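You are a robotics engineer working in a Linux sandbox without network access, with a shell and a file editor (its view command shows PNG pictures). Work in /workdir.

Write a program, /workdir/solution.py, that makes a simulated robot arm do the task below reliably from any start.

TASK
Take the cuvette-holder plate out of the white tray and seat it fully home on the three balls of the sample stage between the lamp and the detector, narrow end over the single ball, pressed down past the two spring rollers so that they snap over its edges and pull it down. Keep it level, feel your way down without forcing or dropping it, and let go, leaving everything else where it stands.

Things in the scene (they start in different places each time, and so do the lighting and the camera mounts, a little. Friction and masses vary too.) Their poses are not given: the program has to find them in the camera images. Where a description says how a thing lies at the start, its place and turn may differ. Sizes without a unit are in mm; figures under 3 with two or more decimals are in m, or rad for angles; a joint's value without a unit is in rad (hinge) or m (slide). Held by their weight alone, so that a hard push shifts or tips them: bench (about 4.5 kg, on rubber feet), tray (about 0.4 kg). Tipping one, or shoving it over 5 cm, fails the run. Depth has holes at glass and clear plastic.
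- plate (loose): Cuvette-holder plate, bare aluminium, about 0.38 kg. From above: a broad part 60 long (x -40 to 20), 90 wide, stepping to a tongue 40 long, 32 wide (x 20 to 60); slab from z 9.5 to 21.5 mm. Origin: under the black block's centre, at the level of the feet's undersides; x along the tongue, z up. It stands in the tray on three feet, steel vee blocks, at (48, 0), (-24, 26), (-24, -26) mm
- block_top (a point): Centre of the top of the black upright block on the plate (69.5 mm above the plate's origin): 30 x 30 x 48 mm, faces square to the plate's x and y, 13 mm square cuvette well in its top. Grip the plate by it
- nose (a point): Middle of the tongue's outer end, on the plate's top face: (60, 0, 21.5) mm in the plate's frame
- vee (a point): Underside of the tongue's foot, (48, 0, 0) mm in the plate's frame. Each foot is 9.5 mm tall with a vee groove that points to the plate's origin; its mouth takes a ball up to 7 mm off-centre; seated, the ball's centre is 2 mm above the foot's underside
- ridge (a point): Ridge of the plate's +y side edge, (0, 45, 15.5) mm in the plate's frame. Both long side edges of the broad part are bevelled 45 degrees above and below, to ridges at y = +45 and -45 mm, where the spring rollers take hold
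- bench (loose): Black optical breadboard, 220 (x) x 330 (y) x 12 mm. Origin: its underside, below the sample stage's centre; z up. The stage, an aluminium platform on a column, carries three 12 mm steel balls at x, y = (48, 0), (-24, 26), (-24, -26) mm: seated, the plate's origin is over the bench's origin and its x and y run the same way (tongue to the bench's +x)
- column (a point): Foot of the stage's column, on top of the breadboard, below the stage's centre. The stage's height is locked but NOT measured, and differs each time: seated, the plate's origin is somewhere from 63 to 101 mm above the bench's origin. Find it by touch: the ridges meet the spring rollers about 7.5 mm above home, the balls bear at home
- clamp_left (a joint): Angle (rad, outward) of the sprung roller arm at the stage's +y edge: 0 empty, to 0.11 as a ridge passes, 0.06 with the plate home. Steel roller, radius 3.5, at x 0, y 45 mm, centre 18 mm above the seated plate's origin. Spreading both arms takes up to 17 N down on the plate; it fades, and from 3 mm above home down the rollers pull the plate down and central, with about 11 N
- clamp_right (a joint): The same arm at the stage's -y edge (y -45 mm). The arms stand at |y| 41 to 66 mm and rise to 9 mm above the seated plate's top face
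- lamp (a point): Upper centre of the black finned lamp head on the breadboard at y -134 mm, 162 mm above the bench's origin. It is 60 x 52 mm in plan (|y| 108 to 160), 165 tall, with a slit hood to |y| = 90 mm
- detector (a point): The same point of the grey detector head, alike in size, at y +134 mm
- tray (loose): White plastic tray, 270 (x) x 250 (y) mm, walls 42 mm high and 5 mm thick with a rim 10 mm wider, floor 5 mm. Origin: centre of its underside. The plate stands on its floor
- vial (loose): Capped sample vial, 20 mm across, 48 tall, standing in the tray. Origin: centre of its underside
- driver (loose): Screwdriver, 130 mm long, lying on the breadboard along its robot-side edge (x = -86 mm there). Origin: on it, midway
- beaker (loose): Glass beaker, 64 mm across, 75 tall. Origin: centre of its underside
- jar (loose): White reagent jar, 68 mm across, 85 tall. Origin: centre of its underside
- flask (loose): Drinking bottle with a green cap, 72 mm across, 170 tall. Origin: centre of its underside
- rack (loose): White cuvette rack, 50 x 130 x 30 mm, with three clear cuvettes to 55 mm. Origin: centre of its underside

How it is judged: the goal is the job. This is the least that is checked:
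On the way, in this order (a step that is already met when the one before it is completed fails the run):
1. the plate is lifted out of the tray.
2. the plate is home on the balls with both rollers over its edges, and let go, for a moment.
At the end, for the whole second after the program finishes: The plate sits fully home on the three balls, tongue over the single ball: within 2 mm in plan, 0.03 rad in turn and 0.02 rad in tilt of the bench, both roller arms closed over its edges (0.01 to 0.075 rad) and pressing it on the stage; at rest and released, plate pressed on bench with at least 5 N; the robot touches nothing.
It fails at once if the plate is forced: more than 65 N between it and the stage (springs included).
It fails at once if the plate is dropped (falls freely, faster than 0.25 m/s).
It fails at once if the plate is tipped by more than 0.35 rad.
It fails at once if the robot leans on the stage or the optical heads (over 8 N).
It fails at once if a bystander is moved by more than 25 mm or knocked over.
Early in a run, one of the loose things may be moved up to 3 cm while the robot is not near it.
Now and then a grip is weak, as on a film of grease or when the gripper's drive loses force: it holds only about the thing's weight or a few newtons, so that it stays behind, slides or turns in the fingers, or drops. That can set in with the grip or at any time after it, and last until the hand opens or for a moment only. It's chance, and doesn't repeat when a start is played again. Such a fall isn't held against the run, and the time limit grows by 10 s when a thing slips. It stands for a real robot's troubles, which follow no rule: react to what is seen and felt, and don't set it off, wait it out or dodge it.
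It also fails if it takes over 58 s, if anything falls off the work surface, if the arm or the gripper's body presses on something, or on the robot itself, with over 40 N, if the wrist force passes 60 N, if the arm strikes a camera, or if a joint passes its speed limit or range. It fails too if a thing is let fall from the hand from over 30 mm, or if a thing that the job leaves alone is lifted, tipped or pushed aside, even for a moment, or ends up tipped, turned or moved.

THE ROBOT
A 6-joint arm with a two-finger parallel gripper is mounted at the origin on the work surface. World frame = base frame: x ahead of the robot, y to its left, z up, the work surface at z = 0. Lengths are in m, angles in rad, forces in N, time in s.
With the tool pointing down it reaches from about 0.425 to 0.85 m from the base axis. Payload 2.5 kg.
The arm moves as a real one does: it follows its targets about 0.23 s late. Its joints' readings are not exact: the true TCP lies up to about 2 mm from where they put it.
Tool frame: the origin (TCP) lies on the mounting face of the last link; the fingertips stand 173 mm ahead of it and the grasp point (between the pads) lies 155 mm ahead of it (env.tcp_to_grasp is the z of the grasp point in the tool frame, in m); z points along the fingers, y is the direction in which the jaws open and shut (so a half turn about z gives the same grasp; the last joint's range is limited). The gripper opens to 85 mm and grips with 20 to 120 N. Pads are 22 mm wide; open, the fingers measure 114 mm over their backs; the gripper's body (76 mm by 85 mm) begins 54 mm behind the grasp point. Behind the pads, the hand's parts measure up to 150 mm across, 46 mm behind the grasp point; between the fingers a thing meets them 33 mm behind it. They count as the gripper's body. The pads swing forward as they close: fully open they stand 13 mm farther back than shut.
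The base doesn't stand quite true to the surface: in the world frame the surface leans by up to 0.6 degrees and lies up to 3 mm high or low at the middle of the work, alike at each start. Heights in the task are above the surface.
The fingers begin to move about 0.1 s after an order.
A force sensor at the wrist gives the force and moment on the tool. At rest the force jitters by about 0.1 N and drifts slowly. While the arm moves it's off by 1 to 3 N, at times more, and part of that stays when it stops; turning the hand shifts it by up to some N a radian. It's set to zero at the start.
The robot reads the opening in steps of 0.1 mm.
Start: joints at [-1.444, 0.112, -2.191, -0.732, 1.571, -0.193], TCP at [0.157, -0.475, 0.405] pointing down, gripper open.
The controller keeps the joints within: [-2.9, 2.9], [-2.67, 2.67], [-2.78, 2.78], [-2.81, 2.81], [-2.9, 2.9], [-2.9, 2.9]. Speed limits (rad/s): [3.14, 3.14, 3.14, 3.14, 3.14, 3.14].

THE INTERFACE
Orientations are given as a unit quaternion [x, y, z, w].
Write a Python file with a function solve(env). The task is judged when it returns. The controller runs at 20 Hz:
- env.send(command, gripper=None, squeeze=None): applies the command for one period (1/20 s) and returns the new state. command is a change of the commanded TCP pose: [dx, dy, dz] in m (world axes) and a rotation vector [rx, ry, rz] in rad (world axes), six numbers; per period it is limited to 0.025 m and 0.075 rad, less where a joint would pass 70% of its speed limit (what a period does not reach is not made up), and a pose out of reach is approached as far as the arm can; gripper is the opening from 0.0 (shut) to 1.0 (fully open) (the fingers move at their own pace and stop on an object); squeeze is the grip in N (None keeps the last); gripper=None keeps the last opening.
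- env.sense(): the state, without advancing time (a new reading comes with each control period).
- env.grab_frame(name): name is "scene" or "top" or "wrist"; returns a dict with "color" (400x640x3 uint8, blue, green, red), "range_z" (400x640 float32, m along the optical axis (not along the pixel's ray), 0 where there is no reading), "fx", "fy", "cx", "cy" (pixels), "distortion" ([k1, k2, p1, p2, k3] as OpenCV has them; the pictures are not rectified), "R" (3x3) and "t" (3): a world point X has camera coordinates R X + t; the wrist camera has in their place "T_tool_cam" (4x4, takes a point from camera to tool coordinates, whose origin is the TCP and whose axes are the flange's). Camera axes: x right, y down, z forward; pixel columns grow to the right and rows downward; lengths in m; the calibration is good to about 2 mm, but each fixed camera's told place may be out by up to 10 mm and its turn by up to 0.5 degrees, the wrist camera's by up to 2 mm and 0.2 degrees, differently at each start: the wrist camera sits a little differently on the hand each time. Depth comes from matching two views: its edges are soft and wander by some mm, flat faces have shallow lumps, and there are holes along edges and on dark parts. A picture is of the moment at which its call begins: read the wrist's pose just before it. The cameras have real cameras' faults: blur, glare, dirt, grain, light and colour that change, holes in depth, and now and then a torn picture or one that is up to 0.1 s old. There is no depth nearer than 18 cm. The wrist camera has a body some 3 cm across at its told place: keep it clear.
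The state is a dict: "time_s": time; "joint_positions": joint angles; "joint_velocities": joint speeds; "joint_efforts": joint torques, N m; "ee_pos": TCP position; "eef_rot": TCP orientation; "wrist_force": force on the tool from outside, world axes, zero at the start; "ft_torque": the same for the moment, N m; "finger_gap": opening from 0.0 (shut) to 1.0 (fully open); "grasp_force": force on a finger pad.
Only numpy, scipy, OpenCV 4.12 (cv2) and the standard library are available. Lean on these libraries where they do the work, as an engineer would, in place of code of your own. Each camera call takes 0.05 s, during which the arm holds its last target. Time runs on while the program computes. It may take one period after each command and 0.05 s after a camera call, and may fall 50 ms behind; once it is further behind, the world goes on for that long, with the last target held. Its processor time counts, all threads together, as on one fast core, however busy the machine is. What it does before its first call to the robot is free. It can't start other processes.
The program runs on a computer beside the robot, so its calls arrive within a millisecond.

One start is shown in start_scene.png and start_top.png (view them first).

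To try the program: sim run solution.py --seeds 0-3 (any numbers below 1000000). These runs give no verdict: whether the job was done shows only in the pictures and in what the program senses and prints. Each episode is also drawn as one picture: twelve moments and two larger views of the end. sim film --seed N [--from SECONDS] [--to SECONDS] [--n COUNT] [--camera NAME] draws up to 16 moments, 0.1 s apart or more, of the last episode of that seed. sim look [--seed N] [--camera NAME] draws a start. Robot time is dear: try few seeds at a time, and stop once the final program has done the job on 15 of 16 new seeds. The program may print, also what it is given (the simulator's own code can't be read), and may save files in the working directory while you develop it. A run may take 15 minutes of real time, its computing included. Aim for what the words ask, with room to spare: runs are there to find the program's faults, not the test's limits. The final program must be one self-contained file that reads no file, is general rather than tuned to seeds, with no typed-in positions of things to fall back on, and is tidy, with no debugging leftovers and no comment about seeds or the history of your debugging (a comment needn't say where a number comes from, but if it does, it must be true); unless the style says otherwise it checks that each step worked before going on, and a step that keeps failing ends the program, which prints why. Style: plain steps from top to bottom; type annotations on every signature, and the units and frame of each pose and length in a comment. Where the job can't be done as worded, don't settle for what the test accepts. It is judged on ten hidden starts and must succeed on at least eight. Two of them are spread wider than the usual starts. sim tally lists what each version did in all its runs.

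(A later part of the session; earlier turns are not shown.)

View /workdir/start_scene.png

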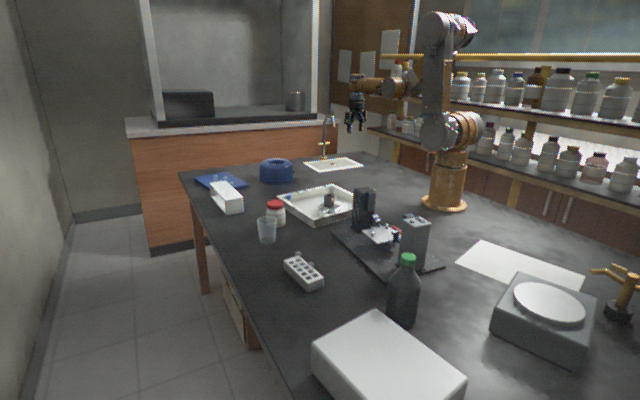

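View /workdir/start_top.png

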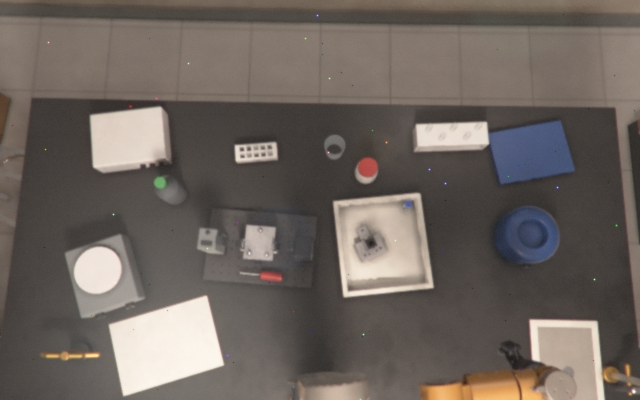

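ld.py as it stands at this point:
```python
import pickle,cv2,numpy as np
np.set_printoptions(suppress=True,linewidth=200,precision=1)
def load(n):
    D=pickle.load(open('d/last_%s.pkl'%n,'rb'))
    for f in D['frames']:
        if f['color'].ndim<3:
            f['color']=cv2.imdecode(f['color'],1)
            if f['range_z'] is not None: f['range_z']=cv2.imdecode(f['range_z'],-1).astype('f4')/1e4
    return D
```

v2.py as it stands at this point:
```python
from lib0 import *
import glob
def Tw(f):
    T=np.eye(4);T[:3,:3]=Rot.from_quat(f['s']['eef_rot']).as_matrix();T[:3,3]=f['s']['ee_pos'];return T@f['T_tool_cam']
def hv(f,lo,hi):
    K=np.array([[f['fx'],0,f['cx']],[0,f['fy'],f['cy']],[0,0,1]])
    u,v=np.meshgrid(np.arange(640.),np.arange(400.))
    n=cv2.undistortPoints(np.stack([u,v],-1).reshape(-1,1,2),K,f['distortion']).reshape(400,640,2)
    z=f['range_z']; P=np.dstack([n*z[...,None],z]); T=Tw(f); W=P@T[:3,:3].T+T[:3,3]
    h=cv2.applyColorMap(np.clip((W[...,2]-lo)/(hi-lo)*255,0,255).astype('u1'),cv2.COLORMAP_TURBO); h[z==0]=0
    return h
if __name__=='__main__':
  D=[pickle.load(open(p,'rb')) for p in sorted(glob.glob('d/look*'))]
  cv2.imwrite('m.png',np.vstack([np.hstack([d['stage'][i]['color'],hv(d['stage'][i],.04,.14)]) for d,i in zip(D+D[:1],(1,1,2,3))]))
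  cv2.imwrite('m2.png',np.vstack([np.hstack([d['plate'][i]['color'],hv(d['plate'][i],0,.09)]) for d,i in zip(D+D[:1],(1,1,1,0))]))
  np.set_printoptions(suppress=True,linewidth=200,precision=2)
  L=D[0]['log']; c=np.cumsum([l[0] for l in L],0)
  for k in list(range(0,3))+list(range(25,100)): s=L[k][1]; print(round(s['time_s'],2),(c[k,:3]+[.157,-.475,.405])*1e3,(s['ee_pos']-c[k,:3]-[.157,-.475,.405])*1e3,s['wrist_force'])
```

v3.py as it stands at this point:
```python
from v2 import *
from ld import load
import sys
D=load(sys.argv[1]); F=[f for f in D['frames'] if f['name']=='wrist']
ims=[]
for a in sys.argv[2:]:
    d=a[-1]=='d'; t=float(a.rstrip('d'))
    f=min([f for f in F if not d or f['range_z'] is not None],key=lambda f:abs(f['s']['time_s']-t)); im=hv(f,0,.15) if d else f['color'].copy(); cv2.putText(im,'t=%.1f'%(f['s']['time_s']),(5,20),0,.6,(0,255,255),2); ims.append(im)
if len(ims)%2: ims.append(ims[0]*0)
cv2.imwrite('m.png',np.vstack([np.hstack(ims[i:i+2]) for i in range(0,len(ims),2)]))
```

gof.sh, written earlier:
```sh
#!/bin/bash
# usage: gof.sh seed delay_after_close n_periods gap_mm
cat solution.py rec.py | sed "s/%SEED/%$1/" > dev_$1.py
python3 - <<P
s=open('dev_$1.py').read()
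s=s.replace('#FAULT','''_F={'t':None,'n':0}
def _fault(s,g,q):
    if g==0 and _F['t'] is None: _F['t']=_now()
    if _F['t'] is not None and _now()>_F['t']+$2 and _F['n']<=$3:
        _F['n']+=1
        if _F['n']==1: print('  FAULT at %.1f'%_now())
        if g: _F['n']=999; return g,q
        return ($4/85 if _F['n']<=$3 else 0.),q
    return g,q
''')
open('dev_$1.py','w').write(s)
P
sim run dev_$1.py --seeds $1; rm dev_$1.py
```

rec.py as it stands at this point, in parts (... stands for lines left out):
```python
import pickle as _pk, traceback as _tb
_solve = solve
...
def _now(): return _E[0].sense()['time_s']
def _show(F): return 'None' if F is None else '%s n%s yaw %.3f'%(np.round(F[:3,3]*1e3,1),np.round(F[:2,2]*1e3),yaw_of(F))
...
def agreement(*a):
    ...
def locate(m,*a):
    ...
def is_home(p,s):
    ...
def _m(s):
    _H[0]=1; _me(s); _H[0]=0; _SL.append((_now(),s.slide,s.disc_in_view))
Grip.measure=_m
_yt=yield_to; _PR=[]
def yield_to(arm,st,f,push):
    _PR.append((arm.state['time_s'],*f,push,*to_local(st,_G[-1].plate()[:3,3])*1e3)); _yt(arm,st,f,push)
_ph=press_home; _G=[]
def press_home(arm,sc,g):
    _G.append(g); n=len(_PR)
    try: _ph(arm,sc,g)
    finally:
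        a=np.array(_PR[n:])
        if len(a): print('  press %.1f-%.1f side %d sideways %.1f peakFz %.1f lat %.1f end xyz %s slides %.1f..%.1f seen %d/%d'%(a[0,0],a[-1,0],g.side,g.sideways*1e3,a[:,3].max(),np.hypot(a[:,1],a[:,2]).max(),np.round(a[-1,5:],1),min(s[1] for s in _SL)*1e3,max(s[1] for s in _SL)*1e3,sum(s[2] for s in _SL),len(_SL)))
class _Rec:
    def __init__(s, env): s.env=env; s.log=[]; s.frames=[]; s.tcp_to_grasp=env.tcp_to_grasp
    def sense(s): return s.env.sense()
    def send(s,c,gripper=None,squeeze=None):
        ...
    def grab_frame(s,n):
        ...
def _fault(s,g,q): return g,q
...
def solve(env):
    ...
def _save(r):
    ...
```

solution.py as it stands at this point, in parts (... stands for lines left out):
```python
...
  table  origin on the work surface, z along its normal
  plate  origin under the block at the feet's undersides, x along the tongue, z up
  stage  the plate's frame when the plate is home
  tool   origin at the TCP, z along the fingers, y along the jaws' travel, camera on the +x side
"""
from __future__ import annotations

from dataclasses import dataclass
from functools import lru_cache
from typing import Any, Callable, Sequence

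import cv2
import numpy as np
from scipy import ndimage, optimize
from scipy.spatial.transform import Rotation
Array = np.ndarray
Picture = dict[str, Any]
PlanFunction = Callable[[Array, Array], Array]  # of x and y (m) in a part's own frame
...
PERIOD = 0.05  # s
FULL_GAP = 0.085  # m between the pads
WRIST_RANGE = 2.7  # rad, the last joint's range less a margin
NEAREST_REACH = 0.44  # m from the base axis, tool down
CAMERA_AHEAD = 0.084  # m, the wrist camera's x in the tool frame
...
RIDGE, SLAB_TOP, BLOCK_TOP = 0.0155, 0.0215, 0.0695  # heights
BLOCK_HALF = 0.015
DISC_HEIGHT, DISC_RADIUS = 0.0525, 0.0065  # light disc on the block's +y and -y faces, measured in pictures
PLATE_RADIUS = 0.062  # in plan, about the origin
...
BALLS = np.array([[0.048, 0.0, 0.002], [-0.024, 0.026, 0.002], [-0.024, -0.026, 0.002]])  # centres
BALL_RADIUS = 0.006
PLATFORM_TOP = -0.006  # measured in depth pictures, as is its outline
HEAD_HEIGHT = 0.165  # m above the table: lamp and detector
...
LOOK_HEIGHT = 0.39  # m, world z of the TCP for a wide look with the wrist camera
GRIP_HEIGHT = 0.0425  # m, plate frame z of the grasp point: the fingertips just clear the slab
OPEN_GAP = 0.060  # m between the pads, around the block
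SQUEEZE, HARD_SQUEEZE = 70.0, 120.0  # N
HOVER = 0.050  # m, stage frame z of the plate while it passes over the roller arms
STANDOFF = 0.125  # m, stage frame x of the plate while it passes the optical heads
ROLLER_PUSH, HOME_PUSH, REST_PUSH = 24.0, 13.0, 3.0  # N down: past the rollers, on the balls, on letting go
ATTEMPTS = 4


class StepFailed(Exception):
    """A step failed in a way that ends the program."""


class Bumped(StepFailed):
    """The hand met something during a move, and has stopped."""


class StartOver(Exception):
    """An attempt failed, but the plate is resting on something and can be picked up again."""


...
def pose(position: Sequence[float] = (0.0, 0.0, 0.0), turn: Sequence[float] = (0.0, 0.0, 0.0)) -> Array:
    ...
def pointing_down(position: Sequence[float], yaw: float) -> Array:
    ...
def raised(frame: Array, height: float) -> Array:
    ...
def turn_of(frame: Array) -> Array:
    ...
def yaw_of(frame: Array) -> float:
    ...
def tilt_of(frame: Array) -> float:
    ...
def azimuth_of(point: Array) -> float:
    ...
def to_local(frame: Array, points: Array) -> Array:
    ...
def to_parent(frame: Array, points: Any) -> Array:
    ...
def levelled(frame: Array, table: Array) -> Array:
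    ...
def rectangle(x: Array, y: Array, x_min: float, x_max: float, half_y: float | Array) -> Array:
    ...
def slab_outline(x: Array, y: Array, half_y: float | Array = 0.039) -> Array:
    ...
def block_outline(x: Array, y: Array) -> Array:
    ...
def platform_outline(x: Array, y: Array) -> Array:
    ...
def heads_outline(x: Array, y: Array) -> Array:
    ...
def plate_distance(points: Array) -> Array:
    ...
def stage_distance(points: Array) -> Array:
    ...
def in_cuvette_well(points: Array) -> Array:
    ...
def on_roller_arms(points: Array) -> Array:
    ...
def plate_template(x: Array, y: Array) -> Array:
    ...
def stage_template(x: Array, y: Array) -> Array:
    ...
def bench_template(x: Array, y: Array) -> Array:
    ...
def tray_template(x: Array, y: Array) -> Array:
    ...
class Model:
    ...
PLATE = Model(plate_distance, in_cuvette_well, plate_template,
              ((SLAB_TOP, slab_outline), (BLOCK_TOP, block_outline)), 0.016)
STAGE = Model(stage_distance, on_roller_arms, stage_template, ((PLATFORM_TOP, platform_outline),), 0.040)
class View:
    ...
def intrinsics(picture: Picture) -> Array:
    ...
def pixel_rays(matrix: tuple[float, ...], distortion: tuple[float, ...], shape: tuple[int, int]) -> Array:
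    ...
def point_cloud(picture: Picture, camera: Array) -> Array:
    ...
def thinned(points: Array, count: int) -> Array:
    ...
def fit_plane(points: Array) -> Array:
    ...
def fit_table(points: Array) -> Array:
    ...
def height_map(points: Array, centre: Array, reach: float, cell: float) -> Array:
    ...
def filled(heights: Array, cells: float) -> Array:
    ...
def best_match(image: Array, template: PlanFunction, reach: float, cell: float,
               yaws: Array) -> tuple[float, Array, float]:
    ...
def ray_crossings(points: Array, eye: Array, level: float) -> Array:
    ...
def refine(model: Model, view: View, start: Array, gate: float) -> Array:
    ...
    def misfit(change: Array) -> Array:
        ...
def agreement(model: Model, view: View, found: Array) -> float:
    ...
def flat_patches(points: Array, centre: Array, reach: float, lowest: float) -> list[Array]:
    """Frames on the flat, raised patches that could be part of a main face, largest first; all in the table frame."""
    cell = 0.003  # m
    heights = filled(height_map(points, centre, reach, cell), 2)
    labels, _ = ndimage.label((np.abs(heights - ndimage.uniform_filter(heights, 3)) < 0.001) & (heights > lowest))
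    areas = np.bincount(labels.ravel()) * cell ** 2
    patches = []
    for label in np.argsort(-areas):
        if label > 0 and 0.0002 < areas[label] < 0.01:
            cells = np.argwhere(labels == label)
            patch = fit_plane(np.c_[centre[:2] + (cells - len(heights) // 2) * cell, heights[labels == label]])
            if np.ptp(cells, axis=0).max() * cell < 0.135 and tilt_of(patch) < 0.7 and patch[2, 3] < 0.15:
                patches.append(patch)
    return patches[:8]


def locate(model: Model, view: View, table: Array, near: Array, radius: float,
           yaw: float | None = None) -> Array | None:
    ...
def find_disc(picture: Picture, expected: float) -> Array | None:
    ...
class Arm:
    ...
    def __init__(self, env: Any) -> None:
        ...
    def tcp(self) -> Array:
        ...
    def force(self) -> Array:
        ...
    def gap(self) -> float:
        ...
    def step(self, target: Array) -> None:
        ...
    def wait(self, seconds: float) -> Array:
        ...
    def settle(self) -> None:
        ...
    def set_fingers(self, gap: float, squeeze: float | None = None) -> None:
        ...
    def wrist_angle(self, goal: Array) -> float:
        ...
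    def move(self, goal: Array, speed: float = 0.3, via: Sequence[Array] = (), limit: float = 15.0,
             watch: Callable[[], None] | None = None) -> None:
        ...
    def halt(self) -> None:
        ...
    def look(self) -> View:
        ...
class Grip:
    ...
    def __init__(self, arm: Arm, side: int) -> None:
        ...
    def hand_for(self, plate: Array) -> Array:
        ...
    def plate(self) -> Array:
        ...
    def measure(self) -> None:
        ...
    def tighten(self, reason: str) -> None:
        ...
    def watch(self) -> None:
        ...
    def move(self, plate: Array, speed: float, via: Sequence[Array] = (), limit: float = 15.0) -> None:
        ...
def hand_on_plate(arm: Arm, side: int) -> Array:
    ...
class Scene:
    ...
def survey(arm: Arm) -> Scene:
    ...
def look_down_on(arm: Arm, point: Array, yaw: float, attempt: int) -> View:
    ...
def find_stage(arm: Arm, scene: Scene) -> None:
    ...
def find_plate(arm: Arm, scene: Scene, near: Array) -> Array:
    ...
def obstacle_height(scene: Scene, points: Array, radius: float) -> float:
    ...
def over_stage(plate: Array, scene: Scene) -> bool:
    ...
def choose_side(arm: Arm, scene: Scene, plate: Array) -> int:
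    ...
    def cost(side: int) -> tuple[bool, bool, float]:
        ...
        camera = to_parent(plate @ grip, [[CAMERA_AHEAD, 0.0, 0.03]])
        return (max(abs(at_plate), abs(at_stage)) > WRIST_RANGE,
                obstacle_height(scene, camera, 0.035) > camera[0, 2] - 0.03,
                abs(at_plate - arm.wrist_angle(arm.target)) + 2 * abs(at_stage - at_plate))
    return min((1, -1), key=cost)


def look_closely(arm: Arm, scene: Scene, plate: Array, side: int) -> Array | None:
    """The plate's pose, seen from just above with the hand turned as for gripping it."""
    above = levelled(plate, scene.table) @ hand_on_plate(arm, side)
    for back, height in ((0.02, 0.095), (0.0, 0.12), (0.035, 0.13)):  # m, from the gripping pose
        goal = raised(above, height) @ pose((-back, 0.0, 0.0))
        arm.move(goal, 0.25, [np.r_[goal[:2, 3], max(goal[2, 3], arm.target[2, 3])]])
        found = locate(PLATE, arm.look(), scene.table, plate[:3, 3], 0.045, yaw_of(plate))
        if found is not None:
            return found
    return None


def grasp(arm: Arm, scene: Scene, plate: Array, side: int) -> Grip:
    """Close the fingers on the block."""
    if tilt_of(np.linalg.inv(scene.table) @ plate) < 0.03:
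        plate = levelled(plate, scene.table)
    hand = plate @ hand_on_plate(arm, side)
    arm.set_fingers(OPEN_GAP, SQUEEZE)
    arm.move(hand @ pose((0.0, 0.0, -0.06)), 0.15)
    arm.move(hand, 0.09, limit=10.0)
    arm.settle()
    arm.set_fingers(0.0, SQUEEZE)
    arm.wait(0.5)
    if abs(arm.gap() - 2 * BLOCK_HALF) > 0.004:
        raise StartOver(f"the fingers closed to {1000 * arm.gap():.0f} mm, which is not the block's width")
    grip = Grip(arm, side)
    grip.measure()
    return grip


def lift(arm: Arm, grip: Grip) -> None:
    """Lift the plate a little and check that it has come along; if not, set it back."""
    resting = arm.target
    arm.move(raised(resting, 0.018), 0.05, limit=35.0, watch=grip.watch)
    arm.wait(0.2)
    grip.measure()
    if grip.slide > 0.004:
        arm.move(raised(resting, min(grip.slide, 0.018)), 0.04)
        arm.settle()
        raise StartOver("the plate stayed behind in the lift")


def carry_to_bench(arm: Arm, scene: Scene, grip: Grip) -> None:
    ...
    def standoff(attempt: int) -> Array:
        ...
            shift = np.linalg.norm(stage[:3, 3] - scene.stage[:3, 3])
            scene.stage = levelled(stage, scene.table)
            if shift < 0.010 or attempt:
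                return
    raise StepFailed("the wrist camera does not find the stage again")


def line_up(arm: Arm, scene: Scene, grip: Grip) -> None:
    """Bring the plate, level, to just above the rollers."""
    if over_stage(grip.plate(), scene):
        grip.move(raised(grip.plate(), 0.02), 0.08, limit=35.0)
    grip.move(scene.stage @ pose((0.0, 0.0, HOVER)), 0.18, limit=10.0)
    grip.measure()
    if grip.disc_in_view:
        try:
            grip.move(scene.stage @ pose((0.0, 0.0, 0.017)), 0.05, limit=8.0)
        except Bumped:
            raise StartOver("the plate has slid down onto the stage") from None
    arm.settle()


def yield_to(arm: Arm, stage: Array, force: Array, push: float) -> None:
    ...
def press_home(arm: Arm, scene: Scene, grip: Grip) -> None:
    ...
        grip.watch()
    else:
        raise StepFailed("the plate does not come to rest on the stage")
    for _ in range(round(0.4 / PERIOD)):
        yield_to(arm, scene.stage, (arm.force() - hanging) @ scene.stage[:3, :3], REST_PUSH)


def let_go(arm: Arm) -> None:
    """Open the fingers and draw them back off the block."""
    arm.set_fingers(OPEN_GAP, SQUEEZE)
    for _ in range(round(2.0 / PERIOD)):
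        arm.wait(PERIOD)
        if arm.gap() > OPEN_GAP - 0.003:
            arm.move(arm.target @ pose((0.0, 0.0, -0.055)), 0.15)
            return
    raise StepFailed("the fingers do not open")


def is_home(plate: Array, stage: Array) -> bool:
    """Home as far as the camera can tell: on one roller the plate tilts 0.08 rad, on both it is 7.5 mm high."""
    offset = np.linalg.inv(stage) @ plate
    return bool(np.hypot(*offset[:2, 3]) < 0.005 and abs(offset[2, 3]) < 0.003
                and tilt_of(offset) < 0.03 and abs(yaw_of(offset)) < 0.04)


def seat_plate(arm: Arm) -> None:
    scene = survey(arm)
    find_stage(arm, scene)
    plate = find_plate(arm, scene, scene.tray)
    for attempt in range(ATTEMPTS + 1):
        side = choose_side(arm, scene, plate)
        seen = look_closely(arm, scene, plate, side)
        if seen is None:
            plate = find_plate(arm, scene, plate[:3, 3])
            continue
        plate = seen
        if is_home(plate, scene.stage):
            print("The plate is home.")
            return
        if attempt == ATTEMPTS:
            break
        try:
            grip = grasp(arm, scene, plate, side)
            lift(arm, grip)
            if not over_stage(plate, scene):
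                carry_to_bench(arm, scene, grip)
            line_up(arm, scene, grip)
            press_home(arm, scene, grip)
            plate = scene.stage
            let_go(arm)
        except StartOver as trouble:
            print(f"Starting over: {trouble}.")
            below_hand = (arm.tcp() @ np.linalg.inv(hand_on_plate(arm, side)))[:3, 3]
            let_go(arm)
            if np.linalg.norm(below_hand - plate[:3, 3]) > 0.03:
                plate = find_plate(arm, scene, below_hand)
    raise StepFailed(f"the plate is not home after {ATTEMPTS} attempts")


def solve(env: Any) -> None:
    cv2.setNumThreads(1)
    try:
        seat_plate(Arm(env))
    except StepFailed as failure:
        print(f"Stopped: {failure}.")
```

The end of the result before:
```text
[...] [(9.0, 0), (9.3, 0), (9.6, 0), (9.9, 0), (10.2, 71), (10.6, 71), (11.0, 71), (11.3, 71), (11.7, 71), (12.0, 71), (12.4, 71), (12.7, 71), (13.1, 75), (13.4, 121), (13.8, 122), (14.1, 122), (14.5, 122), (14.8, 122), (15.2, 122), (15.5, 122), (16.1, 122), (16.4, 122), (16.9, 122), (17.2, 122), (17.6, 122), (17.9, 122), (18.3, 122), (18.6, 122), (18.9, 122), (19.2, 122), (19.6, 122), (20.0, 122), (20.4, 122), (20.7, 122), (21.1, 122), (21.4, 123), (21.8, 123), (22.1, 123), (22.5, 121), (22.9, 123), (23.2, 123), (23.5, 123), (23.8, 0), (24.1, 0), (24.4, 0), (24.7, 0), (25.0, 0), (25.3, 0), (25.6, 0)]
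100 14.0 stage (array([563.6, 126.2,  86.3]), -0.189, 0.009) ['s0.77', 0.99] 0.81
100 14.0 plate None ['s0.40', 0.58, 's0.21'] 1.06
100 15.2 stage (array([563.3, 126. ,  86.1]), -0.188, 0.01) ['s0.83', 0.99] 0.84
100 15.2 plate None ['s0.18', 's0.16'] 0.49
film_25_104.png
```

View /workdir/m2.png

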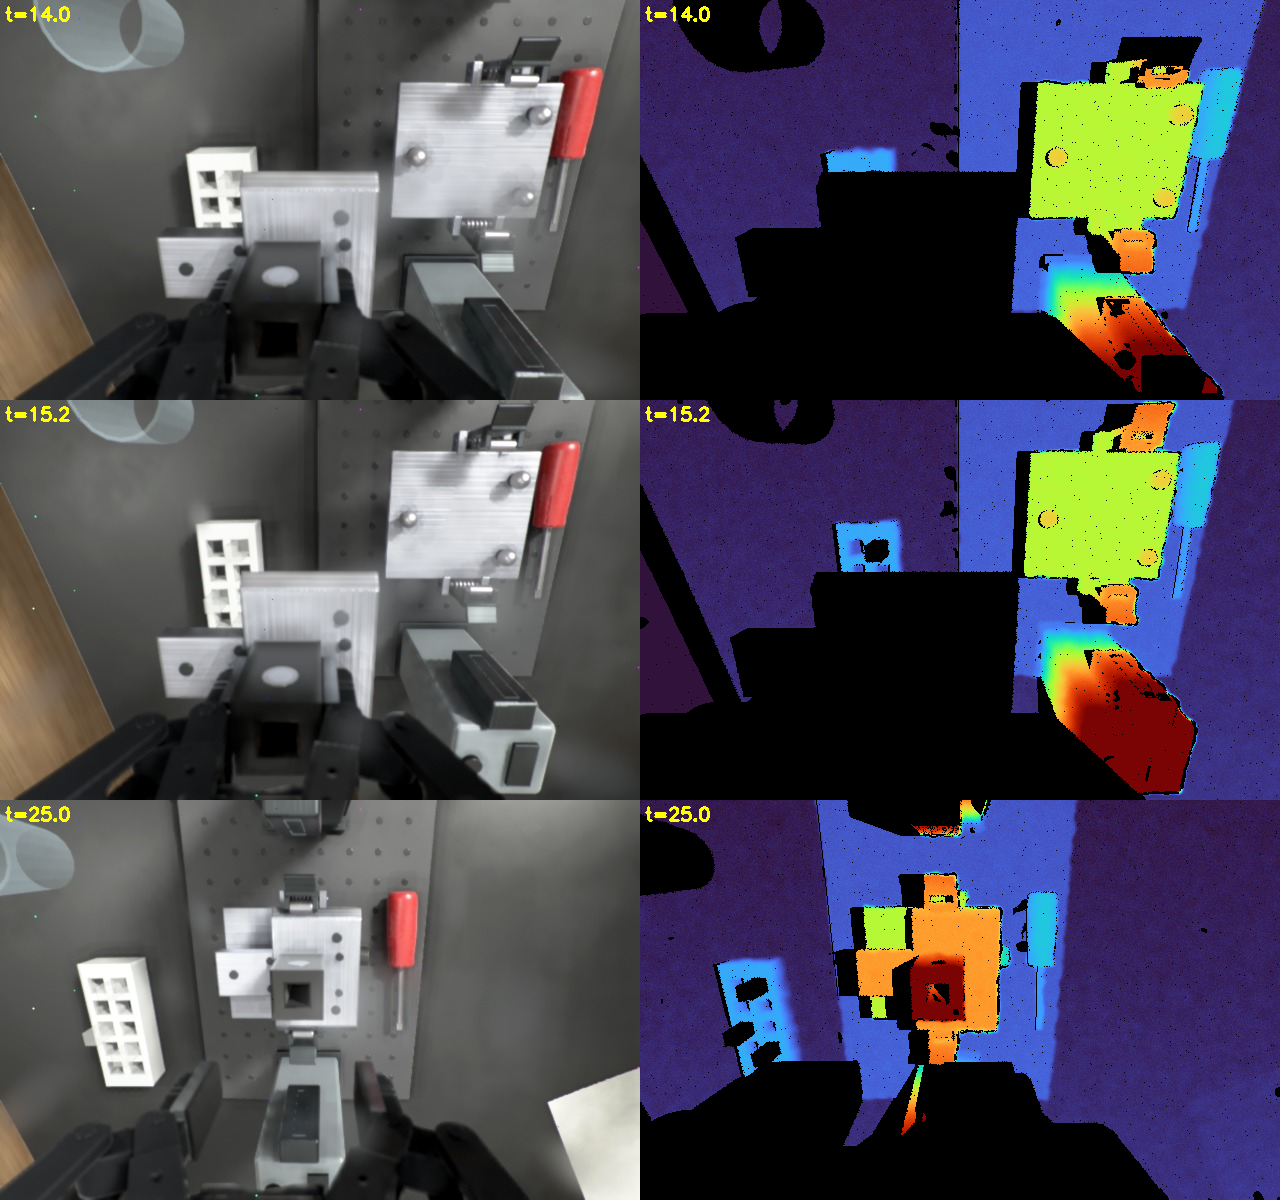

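```bash
cd /workdir; cat > t6.py <<'E'
import solution as S, sys, time
from solution import *
from ld import load
from v2 import Tw
from multiprocessing import Pool
cv2.setNumThreads(1)
ag=S.agreement; A=[]
def a2(*a): r=ag(*a); A.append(round(r,2)); return r
S.agreement=a2
bm=S.best_match
def b2(*a): r=bm(*a); A.append('s%.2f'%r[0]); return r
S.best_match=b2
def job(n):
    rng=np.random.default_rng(0); out=[]; tot=0
    F=[f for f in load(n)['frames'] if f['name']=='wrist' and f['range_z'] is not None]; table=None
    for f,g in zip(F[::2],F[1::2]):
        v=View(np.vstack([point_cloud(x,Tw(x)) for x in(f,g)]),Tw(g)[:3,3])
        m=STAGE if table is None or f['s']['finger_gap']<.5 else PLATE
        if table is None: table=fit_table(v.points)
        ref=locate(m,v,table,np.r_[f['s']['ee_pos'][:2],0],.16); A.clear()
        if ref is None: out.append((n,f['s']['time_s'],'noref')); continue
        for hole in (0,0,0,.3,.5):
            nz=cv2.GaussianBlur(rng.normal(size=(400,640)),(0,0),7); k=nz>=np.quantile(nz,hole)
            w=View(np.vstack([point_cloud(dict(x,range_z=x['range_z']*k),Tw(x)) for x in(f,g)]),v.eye)
            r=locate(m,w,table,ref[:3,3]+np.r_[rng.uniform(-.03,.03,2),0],.045,yaw_of(ref)+rng.uniform(-.1,.1) if rng.random()<.6 else None); tot+=1
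            if r is None: out.append((n,round(f['s']['time_s'],1),m is STAGE,hole,'none',list(A)))
            else:
                o=np.linalg.inv(ref)@r
                if np.linalg.norm(o[:3,3])>.0012 or abs(yaw_of(o))>.02: out.append((n,round(f['s']['time_s'],1),m is STAGE,hole,o[:3,3]*1e3,round(yaw_of(o),3),list(A)))
            A.clear()
    return out,tot
with Pool(4) as p: R=p.map(job,sys.argv[1:])
for o,t in R:
    for x in o: print(x)
print(sum(t for o,t in R))
E
export OMP_NUM_THREADS=1 OPENBLAS_NUM_THREADS=1; python3 t6.py 100 101 102 103 104 105 106 107 7 10 11 4
python3 - <<'E'
s=open('solution.py').read()
a='''    labels, _ = ndimage.label((np.abs(heights - ndimage.uniform_filter(heights, 3)) < 0.001) & (heights > lowest))
'''
b='''    even = np.abs(heights - ndimage.uniform_filter(heights, 3)) < 0.001
    gentle = ndimage.morphological_gradient(heights, 3) < 2 * cell
    labels, _ = ndimage.label(even & gentle & (heights > lowest))
'''
assert a in s
open('solution.py','w').write(s.replace(a,b))
E
echo ---; python3 t6.py 100 101 102 103 104 105 106 107 7 10 11 4
```

```text
('100', 14.0, True, 0, 'none', ['s0.15'])
('100', 14.0, True, 0, 'none', [])
('100', 14.0, True, 0.3, 'none', [])
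('101', 15.5667, 'noref')
('101', 25.2, False, 0.5, array([-0.2,  0. , -0. ]), 0.022, ['s0.33', 0.99])
('104', 15.5917, 'noref')
('7', 15.8, False, 0.3, array([1.5, 0.1, 0.1]), -0.001, ['s0.26', 1.0])
('7', 15.8, False, 0.5, 'none', ['s0.15'])
315
---
('7', 15.8, False, 0.3, array([1.3, 0.1, 0.1]), -0.001, ['s0.25', 1.0])
('7', 15.8, False, 0.5, 'none', ['s0.16'])
325
```

```bash
cd /workdir; (./gof.sh 105 7.6 12 34; ./gof.sh 107 3.35 8 34; ./gof.sh 103 6.5 8 34; ./gof.sh 102 8.6 30 32) | grep -v -e '^1 run' -e printed
```

```text
seed 105: ran (31.47 s, 0.57 s of it while the program computed)
  peaks (forces smoothed over 0.04 s; joint_speed as a share of its limit): {'wrist_N': 41.53, 'joint_speed': 0.41}
      3.6 stage [569.  239.4  92.5] n[ -3. -11.] yaw 0.003 [1.0]
      5.6 plate [ 496.3 -164.     6.4] n[-6. -5.] yaw -0.744 [0.97]
      8.0 plate [ 495.9 -163.4    7. ] n[-6. -8.] yaw -0.738 [0.99]
      16.0 stage [568.4 239.5  92.6] n[ -3. -11.] yaw -0.001 [1.0]
      FAULT at 17.6
    Squeezing harder: the grip has lost force.
      press 19.0-27.9 side -1 sideways 1.0 peakFz 11.9 lat 7.7 end xyz [-0.2  0.6 -1.3] slides -1.0..35.0 seen 52/53
      30.1 plate [568.7 239.6  92.6] n[ -6. -12.] yaw 0.007 [0.99]
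      rel [0.2 0.  0.1] n[-1. -4.] yaw 0.008
    The plate is home.
      end 30.1
seed 105 drawn, picture: /workdir/pics/film_29_105.png
seed 107: ran (32.91 s, 0.76 s of it while the program computed)
  peaks (forces smoothed over 0.04 s; joint_speed as a share of its limit): {'wrist_N': 15.3, 'joint_speed': 0.33}
      3.3 stage [489.8 144.4  81.8] n[ -5. -15.] yaw 0.095 [1.0]
      5.3 plate [ 446.  -201.1    5. ] n[-10. -10.] yaw -2.810 [0.99]
      7.0 plate [ 446.  -201.8    5.4] n[-7. -9.] yaw -2.812 [0.98]
    Squeezing harder: the grip has lost force.
    Starting over: the plate stayed behind in the lift.
      FAULT at 12.4
      13.3 plate [ 446.9 -201.3    5.4] n[ -7. -11.] yaw -2.811 [0.99]
    Squeezing harder: the grip has lost force.
      21.8 stage [488.9 144.   82.3] n[  0. -12.] yaw 0.088 [0.99]
      press 24.7-29.3 side 1 sideways -0.5 peakFz 14.8 lat 10.7 end xyz [-0.2 -0.7  0. ] slides 0.0..16.5 seen 44/44
      31.5 plate [488.2 143.5  82.1] n[-1. -9.] yaw 0.087 [0.99]
      rel [-0.7 -0.4 -0.3] n[ 7. -0.] yaw -0.001
    The plate is home.
      end 31.5
seed 107 drawn, picture: /workdir/pics/film_30_107.png
seed 103: ran (23.16 s, 1.26 s of it while the program computed)
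  peaks (forces smoothed over 0.04 s; joint_speed as a share of its limit): {'wrist_N': 3.83, 'joint_speed': 0.42}
      2.6 stage [ 520.  -289.2   87.7] n[-3. -9.] yaw 0.135 [1.0]
      4.9 plate [420.5 188.    7.7] n[-7. -6.] yaw 1.172 [0.98]
      7.3 plate [419.5 189.6   8.4] n[  0. -10.] yaw 1.175 [0.99]
      15.2 stage [ 520.8 -287.4   88. ] n[-4. -9.] yaw 0.138 [0.99]
      FAULT at 15.8
    Squeezing harder: the grip has lost force.
    Starting over: the plate slipped out of the fingers.
      18.9 plate None [0.65]
      20.3 plate None [0.65]
      21.8 plate None [0.61]
    Stopped: the wrist camera does not find the plate standing on its feet.
      end 21.8
seed 103 drawn, picture: /workdir/pics/film_31_103.png
seed 102: ran (40.37 s, 0.72 s of it while the program computed)
  peaks (forces smoothed over 0.04 s; joint_speed as a share of its limit): {'wrist_N': 14.95, 'joint_speed': 0.5}
      3.5 stage [459.  224.6  76.4] n[ -2. -11.] yaw -0.082 [1.0]
      5.7 plate [ 374.1 -311.8    4.6] n[ -6. -11.] yaw -1.723 [0.98]
      7.7 plate [ 374.1 -310.6    4.7] n[-3. -6.] yaw -1.723 [0.99]
      15.6 stage [458.  225.3  76.2] n[-6. -7.] yaw -0.084 [0.99]
      FAULT at 18.3
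    Squeezing harder: the grip has lost force.
      press 18.5-22.8 side 1 sideways -1.0 peakFz 13.0 lat 5.1 end xyz [-0.2  0.6 -6.6] slides -2.0..10.0 seen 37/37
      25.1 plate [456.5 224.5  78.3] n[42. 96.] yaw -0.083 [0.98]
      rel [-1.4 -0.9  2.2] n[ 34. 109.] yaw 0.001
      press 31.4-36.7 side 1 sideways -1.5 peakFz 15.9 lat 11.7 end xyz [-1.5 -0.4  1. ] slides -2.0..10.0 seen 65/65
      39.0 plate [456.3 224.8  76.3] n[-3. -9.] yaw -0.083 [0.99]
      rel [-1.7 -0.6  0.2] n[-2. -0.] yaw 0.001
    The plate is home.
      end 39.0
seed 102 drawn, picture: /workdir/pics/film_32_102.png
```

```bash
cd /workdir; python3 -c "
from ld import *
D=load(105); print([(round(t,1),round(float(s)*1e3,1),v) for t,s,v in D['slide'] if t>17])
for c,g,q,s in D['log'][::2]:
  if 17.3<s['time_s']<28.5: print('%.2f'%s['time_s'],round(s['finger_gap']*85,1),round(s['grasp_force']),s['wrist_force'],s['ee_pos']*1e3)
"; python3 v3.py 103 18.3 18.3d 21.3 21.3d
```

View /workdir/m.png

```text
[(17.2, 1.0, np.True_), (17.3, 1.0, np.True_), (17.5, 1.0, np.True_), (17.9, 1.0, False), (18.2, 35.0, np.True_), (18.5, 23.5, np.True_), (19.1, 20.0, np.True_), (19.4, 20.0, np.True_), (19.7, 19.0, np.True_), (20.0, 18.0, np.True_), (20.4, 16.5, np.True_), (20.7, 15.5, np.True_), (21.0, 14.5, np.True_), (21.3, 13.5, np.True_), (21.6, 12.0, np.True_), (21.9, 11.0, np.True_), (22.2, 10.0, np.True_), (22.5, 9.0, np.True_), (22.9, 7.5, np.True_), (23.2, 6.5, np.True_), (23.5, 5.5, np.True_), (23.8, 4.5, np.True_), (24.1, 3.0, np.True_), (24.4, 2.0, np.True_), (24.7, 1.0, np.True_), (25.0, 0.0, np.True_), (25.4, -1.0, np.True_), (25.7, -1.0, np.True_), (26.0, -1.0, np.True_), (26.3, -1.0, np.True_), (26.6, -1.0, np.True_), (26.9, -1.0, np.True_), (27.2, -1.0, np.True_), (27.5, -1.0, np.True_)]
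17.36 29.1 71 [ 0.2 -0.1 -3.3] [572.4 239.9 341.9]
17.46 29.1 71 [ 0.3  0.2 -3.1] [570.2 238.8 341.2]
17.61 29.1 71 [ 0.4 -0.  -3. ] [568.7 237.9 339.7]
17.71 29.1 71 [ 0.6  0.  -2.3] [568.6 237.8 337.9]
17.81 33.9 0 [0.5 0.1 1. ] [568.7 237.7 334.7]
17.96 34.0 0 [ 0.3 -0.1  0.1] [568.3 237.6 328.2]
18.06 34.0 0 [ 0.2 -0.3  0.2] [568.4 237.7 325.6]
18.21 34.0 0 [ 0.5 -0.3  0.3] [568.3 237.6 319.1]
18.31 34.0 0 [ 0.2 -0.3  0.3] [568.3 237.7 315.6]
18.41 34.0 0 [ 0.4 -0.2  0.1] [568.3 237.6 312.6]
18.56 27.7 123 [-25.2  -6.7  29.6] [568.  237.8 311.7]
18.66 27.7 125 [-13.9  -1.9  16.3] [568.1 238.1 310.9]
18.76 28.9 60 [-4.5  0.5  6.3] [568. 238. 309.]
18.86 29.0 54 [-5.3 -0.3  6. ] [568.1 238.  308.4]
18.96 29.0 54 [-5.4 -0.   6. ] [568.1 238.  308.3]
19.06 29.0 54 [-5.6 -0.   5.8] [568.1 238.  308.2]
19.21 29.0 54 [-5.7 -0.   5.9] [568.1 238.  308.1]
19.31 29.0 54 [-5.3  0.4  6.1] [568.1 238.  307.9]
19.46 29.0 54 [-5.3 -0.2  6. ] [568.1 238.  307.5]
19.56 29.0 54 [-5.4 -0.2  6.1] [568.1 238.  307.2]
19.66 29.0 54 [-5.7 -0.4  5.6] [568.1 238.  306.8]
19.81 29.1 54 [-5.6 -0.2  6.1] [568.1 238.  306.3]
19.91 29.1 54 [-5.1  0.1  5.6] [568.1 238.  306. ]
20.06 29.1 54 [-5.1  0.1  5.9] [568.1 238.  305.5]
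20.16 29.1 54 [-5.3 -0.1  6. ] [568.1 238.  305.2]
20.26 29.1 54 [-5.3  0.   5.7] [568.1 238.  304.8]
20.41 29.1 54 [-5.3  0.2  5.8] [568.1 238.  304.3]
20.51 29.1 54 [-5.3 -0.1  5.9] [568.1 238.  304. ]
20.61 29.1 54 [-5.2 -0.3  5.4] [568.1 238.  303.6]
20.76 29.1 54 [-5.2 -0.4  5.4] [568.1 238.  303.1]
20.86 29.2 54 [-5.2 -0.3  5.8] [568.1 238.  302.8]
21.01 29.2 54 [-5.1 -0.2  5.8] [568.1 238.  302.2]
21.11 29.2 54 [-5.3 -0.4  5.4] [568.1 238.  301.9]
21.21 29.2 54 [-5.4 -0.2  5.4] [568.1 238.  301.6]
21.36 29.2 54 [-5.3 -0.2  5.4] [568.1 238.  301. ]
21.46 29.2 54 [-5.5 -0.1  5.7] [568.1 238.  300.7]
21.56 29.2 54 [-5.3 -0.2  6.1] [568.1 238.  300.3]
21.71 29.2 54 [-5.3 -0.4  5.8] [568.1 238.  299.8]
21.81 29.2 54 [-5.1 -0.1  5.7] [568.1 238.  299.5]
21.96 29.2 54 [-5.4 -0.2  5.7] [568.1 238.  298.9]
22.06 29.2 54 [-5.4 -0.1  5.8] [568.1 238.  298.6]
22.16 29.3 54 [-5.1 -0.2  5.9] [568.1 238.  298.3]
22.31 29.3 54 [-4.7 -0.1  5.3] [568.1 238.  297.7]
22.41 29.3 54 [-4.8 -0.2  5.4] [568.1 238.  297.4]
22.56 29.3 54 [-4.8  0.1  5.2] [568.2 238.  296.8]
22.66 29.3 54 [-5.1  0.   5.2] [568.2 238.  296.5]
22.76 29.3 54 [-5.3  0.   5.3] [568.2 238.  296.2]
22.91 29.3 54 [-5.6  0.3  5.2] [568.2 238.  295.6]
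23.01 29.3 54 [-5.5 -0.1  5.4] [568.2 238.  295.2]
23.11 29.3 54 [-5.5 -0.   5. ] [568.2 238.  294.9]
23.26 29.3 54 [-5.3  0.1  4.9] [568.2 238.  294.3]
23.36 29.3 54 [-5.3  0.   5.4] [568.2 238.  294. ]
23.51 29.3 54 [-5.4 -0.4  5.1] [568.2 238.  293.5]
23.61 29.3 54 [-5.5 -0.5  4.9] [568.2 238.  293.1]
23.71 29.3 54 [-5.7 -0.5  5.2] [568.2 238.  292.8]
23.86 29.3 54 [-5.7 -0.5  5.1] [568.2 238.  292.2]
23.96 29.3 54 [-5.7 -0.5  5.2] [568.2 238.  291.9]
24.06 29.3 54 [-5.8 -0.4  4.9] [568.2 238.  291.5]
24.21 29.3 54 [-5.5 -0.5  5. ] [568.2 238.  291. ]
24.31 29.3 54 [-5.5 -0.4  5. ] [568.2 238.  290.6]
24.46 29.3 54 [-5.3 -0.6  5. ] [568.2 238.  290.1]
24.56 29.3 54 [-5.4 -0.4  4.9] [568.2 238.  289.8]
24.66 29.3 54 [-5.5 -0.4  5.3] [568.2 238.  289.4]
24.81 29.3 54 [-5.4 -0.3  5.3] [568.2 238.  288.9]
24.91 29.3 54 [-5.5 -0.2  4.8] [568.2 238.  288.5]
25.06 29.3 54 [-5.5 -0.4  4.7] [568.2 238.  288. ]
25.16 29.3 55 [-7.4 -0.8  7.1] [568.2 238.  287.8]
25.26 29.3 55 [-10.4  -1.6  10.4] [568.2 238.  287.7]
25.41 29.3 54 [-12.6  -2.3  13.8] [568.1 238.  287.6]
25.51 29.3 54 [-12.6  -2.1  13.9] [568.  238.  287.6]
25.61 29.3 54 [-10.6  -1.6  13. ] [567.8 238.  287.6]
25.76 29.3 53 [-7.4 -0.9 11.6] [567.6 237.9 287.6]
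25.86 29.3 53 [-6.3 -0.5 11.1] [567.4 237.8 287.7]
26.01 29.3 53 [-5.1 -0.2 10.5] [567.3 237.8 287.7]
26.11 29.3 54 [-6.4 -0.5 12. ] [567.2 237.8 287.6]
26.21 29.3 54 [-7.9 -1.2 13.9] [567.2 237.8 287.6]
26.36 29.3 55 [-9.6 -1.8 15.8] [567.1 237.8 287.6]
26.46 29.3 55 [-9.9 -1.8 16.5] [567.1 237.8 287.6]
26.56 29.3 55 [-8.6 -1.5 15.8] [567.  237.7 287.6]
26.71 29.3 54 [-6.9 -0.5 14.9] [566.9 237.7 287.6]
26.81 29.3 54 [-6.2 -0.4 14.5] [566.8 237.7 287.6]
26.96 29.3 54 [-5.8 -0.2 14.1] [566.7 237.6 287.6]
27.06 29.3 54 [-6.1 -0.6 15.1] [566.7 237.6 287.6]
27.16 29.3 54 [-7.4 -1.  16.4] [566.7 237.6 287.5]
27.31 29.3 54 [-8.5 -1.2 17.6] [566.7 237.6 287.5]
27.41 29.3 54 [-8.3 -1.  17.6] [566.6 237.6 287.5]
27.56 29.3 54 [-7.5 -0.9 17.2] [566.5 237.6 287.5]
27.66 29.3 54 [-7.  -0.5 16.8] [566.5 237.6 287.5]
27.76 29.3 54 [-6.2 -0.5 16.7] [566.5 237.6 287.5]
27.86 29.3 54 [-6.2 -0.1 16.8] [566.5 237.6 287.5]
27.96 29.1 83 [-6.9 -0.5 17.4] [566.4 237.6 287.5]
28.06 34.9 2 [5.  0.8 4.1] [566.8 237.4 287.1]
28.16 49.7 0 [ 0.1  0.1 -0.3] [565.7 237.3 285.2]
28.26 59.9 0 [ 0.3 -0.7  0.2] [565.5 236.8 284.6]
28.36 60.0 0 [ 1.   0.1 -0.1] [565.3 237.  284.2]
28.46 60.0 0 [ 0.9  0.1 -0.1] [564.9 236.9 285.7]
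```

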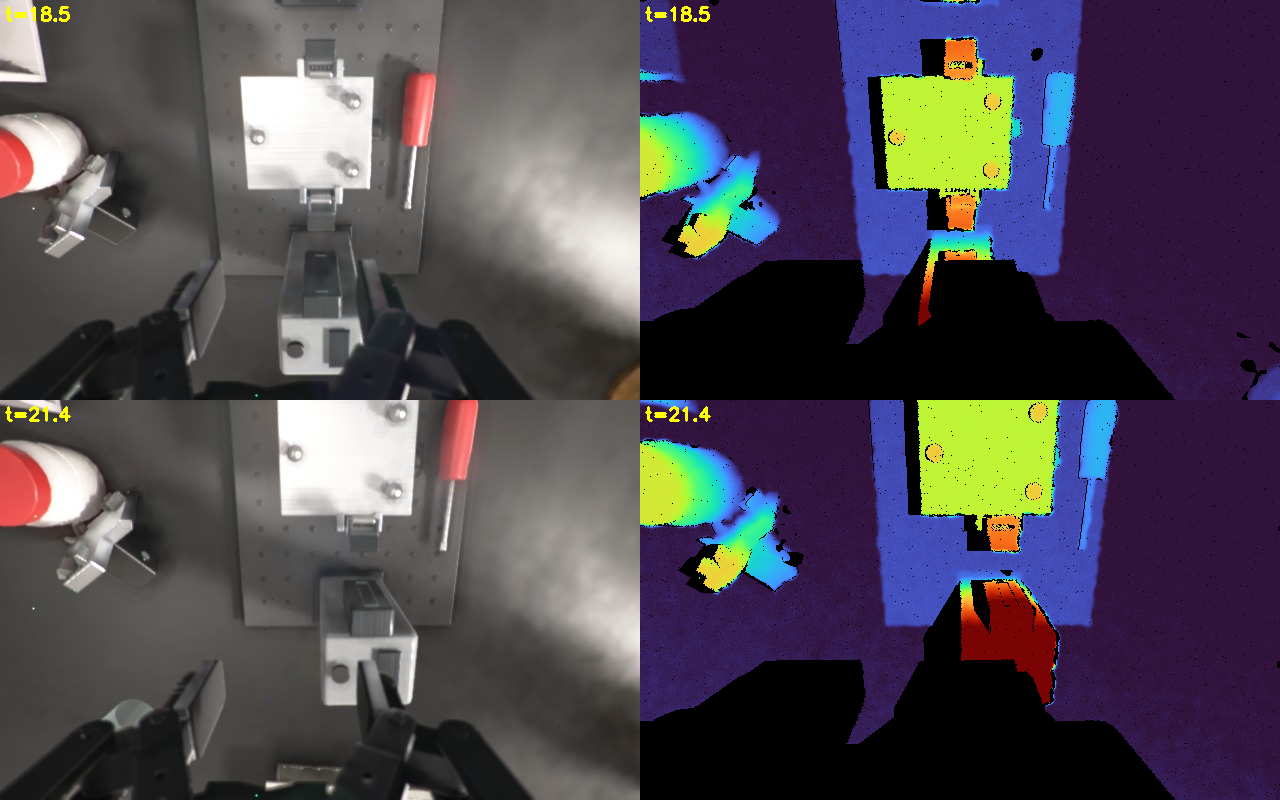

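```bash
cd /workdir; python3 - <<'E'
s=open('solution.py').read()
def rep(a,b):
    global s
    assert s.count(a)==1,a
    s=s.replace(a,b)
def between(a,b,new):
    global s
    i=s.index(a); j=s.index(b,i); s=s[:i]+new+s[j:]
rep("from dataclasses import dataclass\n","from contextlib import suppress\nfrom dataclasses import dataclass\n")
rep('''    """The hand met something during a move, and has stopped."""''','''    """A move was cut short because the hand or the plate met something, or was about to."""''')
between("def look_closely(","def grasp(",'''def look_closely(arm: Arm, scene: Scene, plate: Array) -> Array:
    """The plate's pose, seen from just above where it should be, with the hand turned as for gripping it."""
    gripping = levelled(plate, scene.table) @ hand_on_plate(arm, choose_side(arm, scene, plate))
    for back, height in ((0.02, 0.095), (0.0, 0.125)):  # m, from the gripping pose
        goal = raised(gripping, height) @ pose((-back, 0.0, 0.0))
        arm.move(goal, 0.25, [np.r_[goal[:2, 3], max(goal[2, 3], arm.target[2, 3])]])
        found = locate(PLATE, arm.look(), scene.table, plate[:3, 3], 0.045, yaw_of(plate))
        if found is not None:
            return found
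    return find_plate(arm, scene, plate[:3, 3])


''')
rep('''    arm.move(hand, 0.09, limit=10.0)
''','''    try:
        arm.move(hand, 0.09, limit=10.0)
    except Bumped:
        raise StartOver("the fingers met something on their way down the block") from None
''')
rep('''        arm.move(raised(resting, min(grip.slide, 0.018)), 0.04)
        arm.settle()
''','''        with suppress(Bumped):
            arm.move(resting, 0.025, limit=7.0)
        arm.settle()
''')
between("def line_up(","def let_go(",'''def line_up(arm: Arm, scene: Scene, grip: Grip) -> Array:
    """Bring the plate, level, to just above the rollers; returns the force while it hangs free (N, world axes)."""
    def watch_for_sliding() -> None:
        grip.watch()
        if abs(grip.slide - slide) > 0.0025:
            arm.halt()
            raise Bumped("the plate is sliding down towards the stage")

    if over_stage(grip.plate(), scene):
        grip.move(raised(grip.plate(), 0.02), 0.08, limit=35.0)
    grip.move(scene.stage @ pose((0.0, 0.0, HOVER)), 0.18, limit=10.0)
    hanging = arm.wait(0.15)
    grip.measure()
    slide = grip.slide
    # The quick way down needs the plate's place in the fingers; failing that, press_home feels all the way.
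    if grip.disc_in_view:
        with suppress(Bumped):
            arm.move(grip.hand_for(scene.stage @ pose((0.0, 0.0, 0.017))), 0.05, limit=8.0, watch=watch_for_sliding)
    arm.settle()
    still = arm.wait(0.2)
    return still if np.linalg.norm(still - hanging) < 2.5 else hanging


def yield_to(arm: Arm, stage: Array, force: Array, push: float) -> None:
    """One period of force control: give way sideways, and press down with push (N); force is in stage axes."""
    sideways = np.sign(force[:2]) * np.maximum(np.abs(force[:2]) - 0.8, 0.0) * (np.linalg.norm(force) > TOUCH)
    velocity = np.r_[np.clip(0.0008 * sideways, -0.005, 0.005), 0.0003 * (force[2] - push)]  # m/s, stage axes
    arm.step(pose(stage[:3, :3] @ velocity * PERIOD) @ arm.target)


def press_home(arm: Arm, scene: Scene, grip: Grip, hanging: Array) -> None:
    """Feel down past the rollers until the balls bear, then ease off; hanging is the force without contact (N)."""
    def contact() -> Array:
        return (arm.force() - hanging) @ scene.stage[:3, :3]

    pushed = 0.0  # s for which the push has been met
    resting = 0.0  # s for which the plate has rested below the rollers: a weak grip slides before the push is met
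    for _ in range(round(18.0 / PERIOD)):
        force = contact()
        x, y, z = to_local(scene.stage, grip.plate()[:3, 3])
        if z + grip.slide < -0.015:
            raise StepFailed("nothing bears the plate at the stage's height")
        if np.hypot(x, y) > 0.012 and force[2] > TOUCH:
            raise StartOver("the plate was pushed off the balls")
        past_rollers = z < 0.003
        push = HOME_PUSH if past_rollers else ROLLER_PUSH
        pushed = pushed + PERIOD if force[2] > push - 3.0 else 0.0
        resting = resting + PERIOD if past_rollers and force[2] > TOUCH else 0.0
        if pushed > (0.25 if past_rollers else 1.0) or resting > 2.0:
            break
        yield_to(arm, scene.stage, force, push)
        grip.watch()
    else:
        raise StepFailed("the plate does not come to rest on the stage")
    for _ in range(round(0.4 / PERIOD)):
        yield_to(arm, scene.stage, contact(), REST_PUSH)


''')
rep("ATTEMPTS = 4\n","TOUCH = 2.5  # N, the least force taken for a contact\nATTEMPTS = 4\n")
between("def seat_plate(","def solve(",'''def pick_and_seat(arm: Arm, scene: Scene, plate: Array) -> Array:
    """One attempt, which ends with the hand empty; returns roughly where the plate is then."""
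    side = choose_side(arm, scene, plate)
    try:
        grip = grasp(arm, scene, plate, side)
        lift(arm, grip)
        if not over_stage(plate, scene):
            carry_to_bench(arm, scene, grip)
        hanging = line_up(arm, scene, grip)
        press_home(arm, scene, grip, hanging)
    except StartOver as trouble:
        print(f"Starting over: {trouble}.")
        below_hand = (arm.tcp() @ np.linalg.inv(hand_on_plate(arm, side)))[:3, 3]
        let_go(arm)
        return plate if np.linalg.norm(below_hand - plate[:3, 3]) < 0.03 else find_plate(arm, scene, below_hand)
    let_go(arm)
    return scene.stage


def seat_plate(arm: Arm) -> None:
    scene = survey(arm)
    find_stage(arm, scene)
    plate = look_closely(arm, scene, find_plate(arm, scene, scene.tray))
    for _ in range(ATTEMPTS):
        plate = look_closely(arm, scene, pick_and_seat(arm, scene, plate))
        if is_home(plate, scene.stage):
            print("The plate is home.")
            return
    raise StepFailed(f"the plate is not home after {ATTEMPTS} attempts")


''')
open('solution.py','w').write(s)
r=open('rec.py').read()
r=r.replace("def press_home(arm,sc,g):","def press_home(arm,sc,g,h):").replace("_ph(arm,sc,g)","_ph(arm,sc,g,h)")
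open('rec.py','w').write(r)
E
(./gof.sh 105 7.6 12 34; ./gof.sh 106 8.7 1 30.5; ./gof.sh 101 0.7 6 31; ./gof.sh 4 4.0 8 34) | grep -v -e '^1 run' -e printed
```

```text
seed 105: ran (42.18 s, 0.82 s of it while the program computed)
  peaks (forces smoothed over 0.04 s; joint_speed as a share of its limit): {'wrist_N': 19.34, 'joint_speed': 0.41}
      3.7 stage [569.  239.4  92.5] n[ -3. -11.] yaw 0.003 [1.0]
      5.6 plate [ 496.2 -164.     6.3] n[-5. -6.] yaw -0.743 [0.97]
      8.1 plate [ 495.8 -163.3    7. ] n[-6. -9.] yaw -0.736 [0.98]
      16.1 stage [568.4 239.7  92.6] n[-2. -9.] yaw -0.001 [0.99]
      FAULT at 17.6
    Squeezing harder: the grip has lost force.
      press 19.0-25.3 side -1 sideways 0.5 peakFz 22.3 lat 8.4 end xyz [ 1.  -1.3 13.9] slides 0.0..27.5 seen 41/42
      27.5 plate [569.  239.   94.8] n[ 32. 100.] yaw 0.012 [1.0]
      rel [ 0.6 -0.7  2.2] n[ 38. 108.] yaw 0.013
      press 33.8-38.5 side -1 sideways 0.5 peakFz 13.7 lat 8.0 end xyz [-0.3 -0.1  0.5] slides 0.0..27.5 seen 67/68
      40.8 plate [568.8 239.5  92.7] n[ -4. -14.] yaw 0.009 [0.98]
      rel [ 0.3 -0.2  0.1] n[ 2. -6.] yaw 0.010
    The plate is home.
      end 40.8
seed 105 drawn, picture: /workdir/pics/film_33_105.png
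seed 106: ran (28.57 s, 0.47 s of it while the program computed)
  peaks (forces smoothed over 0.04 s; joint_speed as a share of its limit): {'wrist_N': 13.34, 'joint_speed': 0.41}
      2.4 stage [ 517.5 -225.1   75.2] n[ -6. -10.] yaw -0.020 [1.0]
      4.7 plate [602.2 277.7  12.3] n[-5. -8.] yaw -2.762 [1.0]
      6.7 plate [601.4 277.2  12.2] n[ -0. -13.] yaw -2.751 [0.99]
    Squeezing harder: the plate is sliding in the fingers.
      15.5 stage [ 518.7 -225.9   74.7] n[ -4. -11.] yaw -0.025 [1.0]
      FAULT at 17.3
      press 18.3-25.0 side -1 sideways -0.5 peakFz 13.6 lat 10.4 end xyz [-1.2 -1.8  1.1] slides 0.0..12.5 seen 46/46
      27.2 plate [ 518.7 -226.6   75. ] n[ -7. -10.] yaw -0.014 [0.98]
      rel [ 0.  -0.8  0.3] n[-3. -1.] yaw 0.011
    The plate is home.
      end 27.2
seed 106 drawn, picture: /workdir/pics/film_34_106.png
seed 101: ran (34.08 s, 0.78 s of it while the program computed)
  peaks (forces smoothed over 0.04 s; joint_speed as a share of its limit): {'wrist_N': 17.14, 'joint_speed': 0.41}
      2.8 stage [ 612.3 -197.5   99. ] n[-5. -7.] yaw 0.032 [1.0]
      4.6 plate [572.7 151.7   9.6] n[-6. -8.] yaw -2.873 [0.99]
      6.8 plate [573.3 150.6   9.9] n[-5. -8.] yaw -2.857 [0.99]
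      FAULT at 9.5
    Squeezing harder: the grip has lost force.
    Starting over: the plate stayed behind in the lift.
      14.0 plate [573.8 150.5   9.9] n[-6. -7.] yaw -2.852 [0.99]
      22.9 stage [ 614.2 -197.2   99. ] n[ -3. -10.] yaw 0.033 [0.99]
      press 25.9-30.5 side -1 sideways -1.0 peakFz 13.2 lat 7.9 end xyz [-0.4 -0.8  0.5] slides 0.0..8.5 seen 45/45
      32.7 plate [ 614.4 -197.4   99.1] n[ -5. -13.] yaw 0.035 [0.99]
      rel [ 0.1 -0.2  0.2] n[-2. -3.] yaw 0.001
    The plate is home.
      end 32.7
seed 101 drawn, picture: /workdir/pics/film_35_101.png
seed 4: ran (38.57 s, 0.97 s of it while the program computed)
  peaks (forces smoothed over 0.04 s; joint_speed as a share of its limit): {'wrist_N': 12.52, 'joint_speed': 0.41}
      3.7 stage [479.5 317.6  91.3] n[ -2. -14.] yaw -0.171 [1.0]
      6.1 plate [ 541.7 -250.9    3.9] n[ -5. -13.] yaw 2.409 [0.99]
      8.1 plate [ 541.2 -252.1    4.3] n[-5. -9.] yaw 2.414 [0.98]
      FAULT at 14.1
    Squeezing harder: the grip has lost force.
    Starting over: the plate slipped out of the fingers.
      17.2 plate [ 5.454e+02 -7.220e+01 -1.000e-01] n[-2. -9.] yaw -2.664 [0.97]
      19.1 plate [546.7 -72.9   0.6] n[-2. -6.] yaw -2.669 [0.96]
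      27.3 stage [478.7 317.5  91.9] n[ -0. -10.] yaw -0.170 [0.99]
      press 30.3-34.9 side 1 sideways -1.0 peakFz 12.9 lat 8.8 end xyz [-0.3 -0.6 -0. ] slides 0.0..0.5 seen 50/52
      37.1 plate [477.7 317.   91.7] n[ -5. -11.] yaw -0.172 [0.99]
      rel [-0.8 -0.6 -0.2] n[-5.  1.] yaw -0.002
    The plate is home.
      end 37.1
seed 4 drawn, picture: /workdir/pics/film_36_4.png
```

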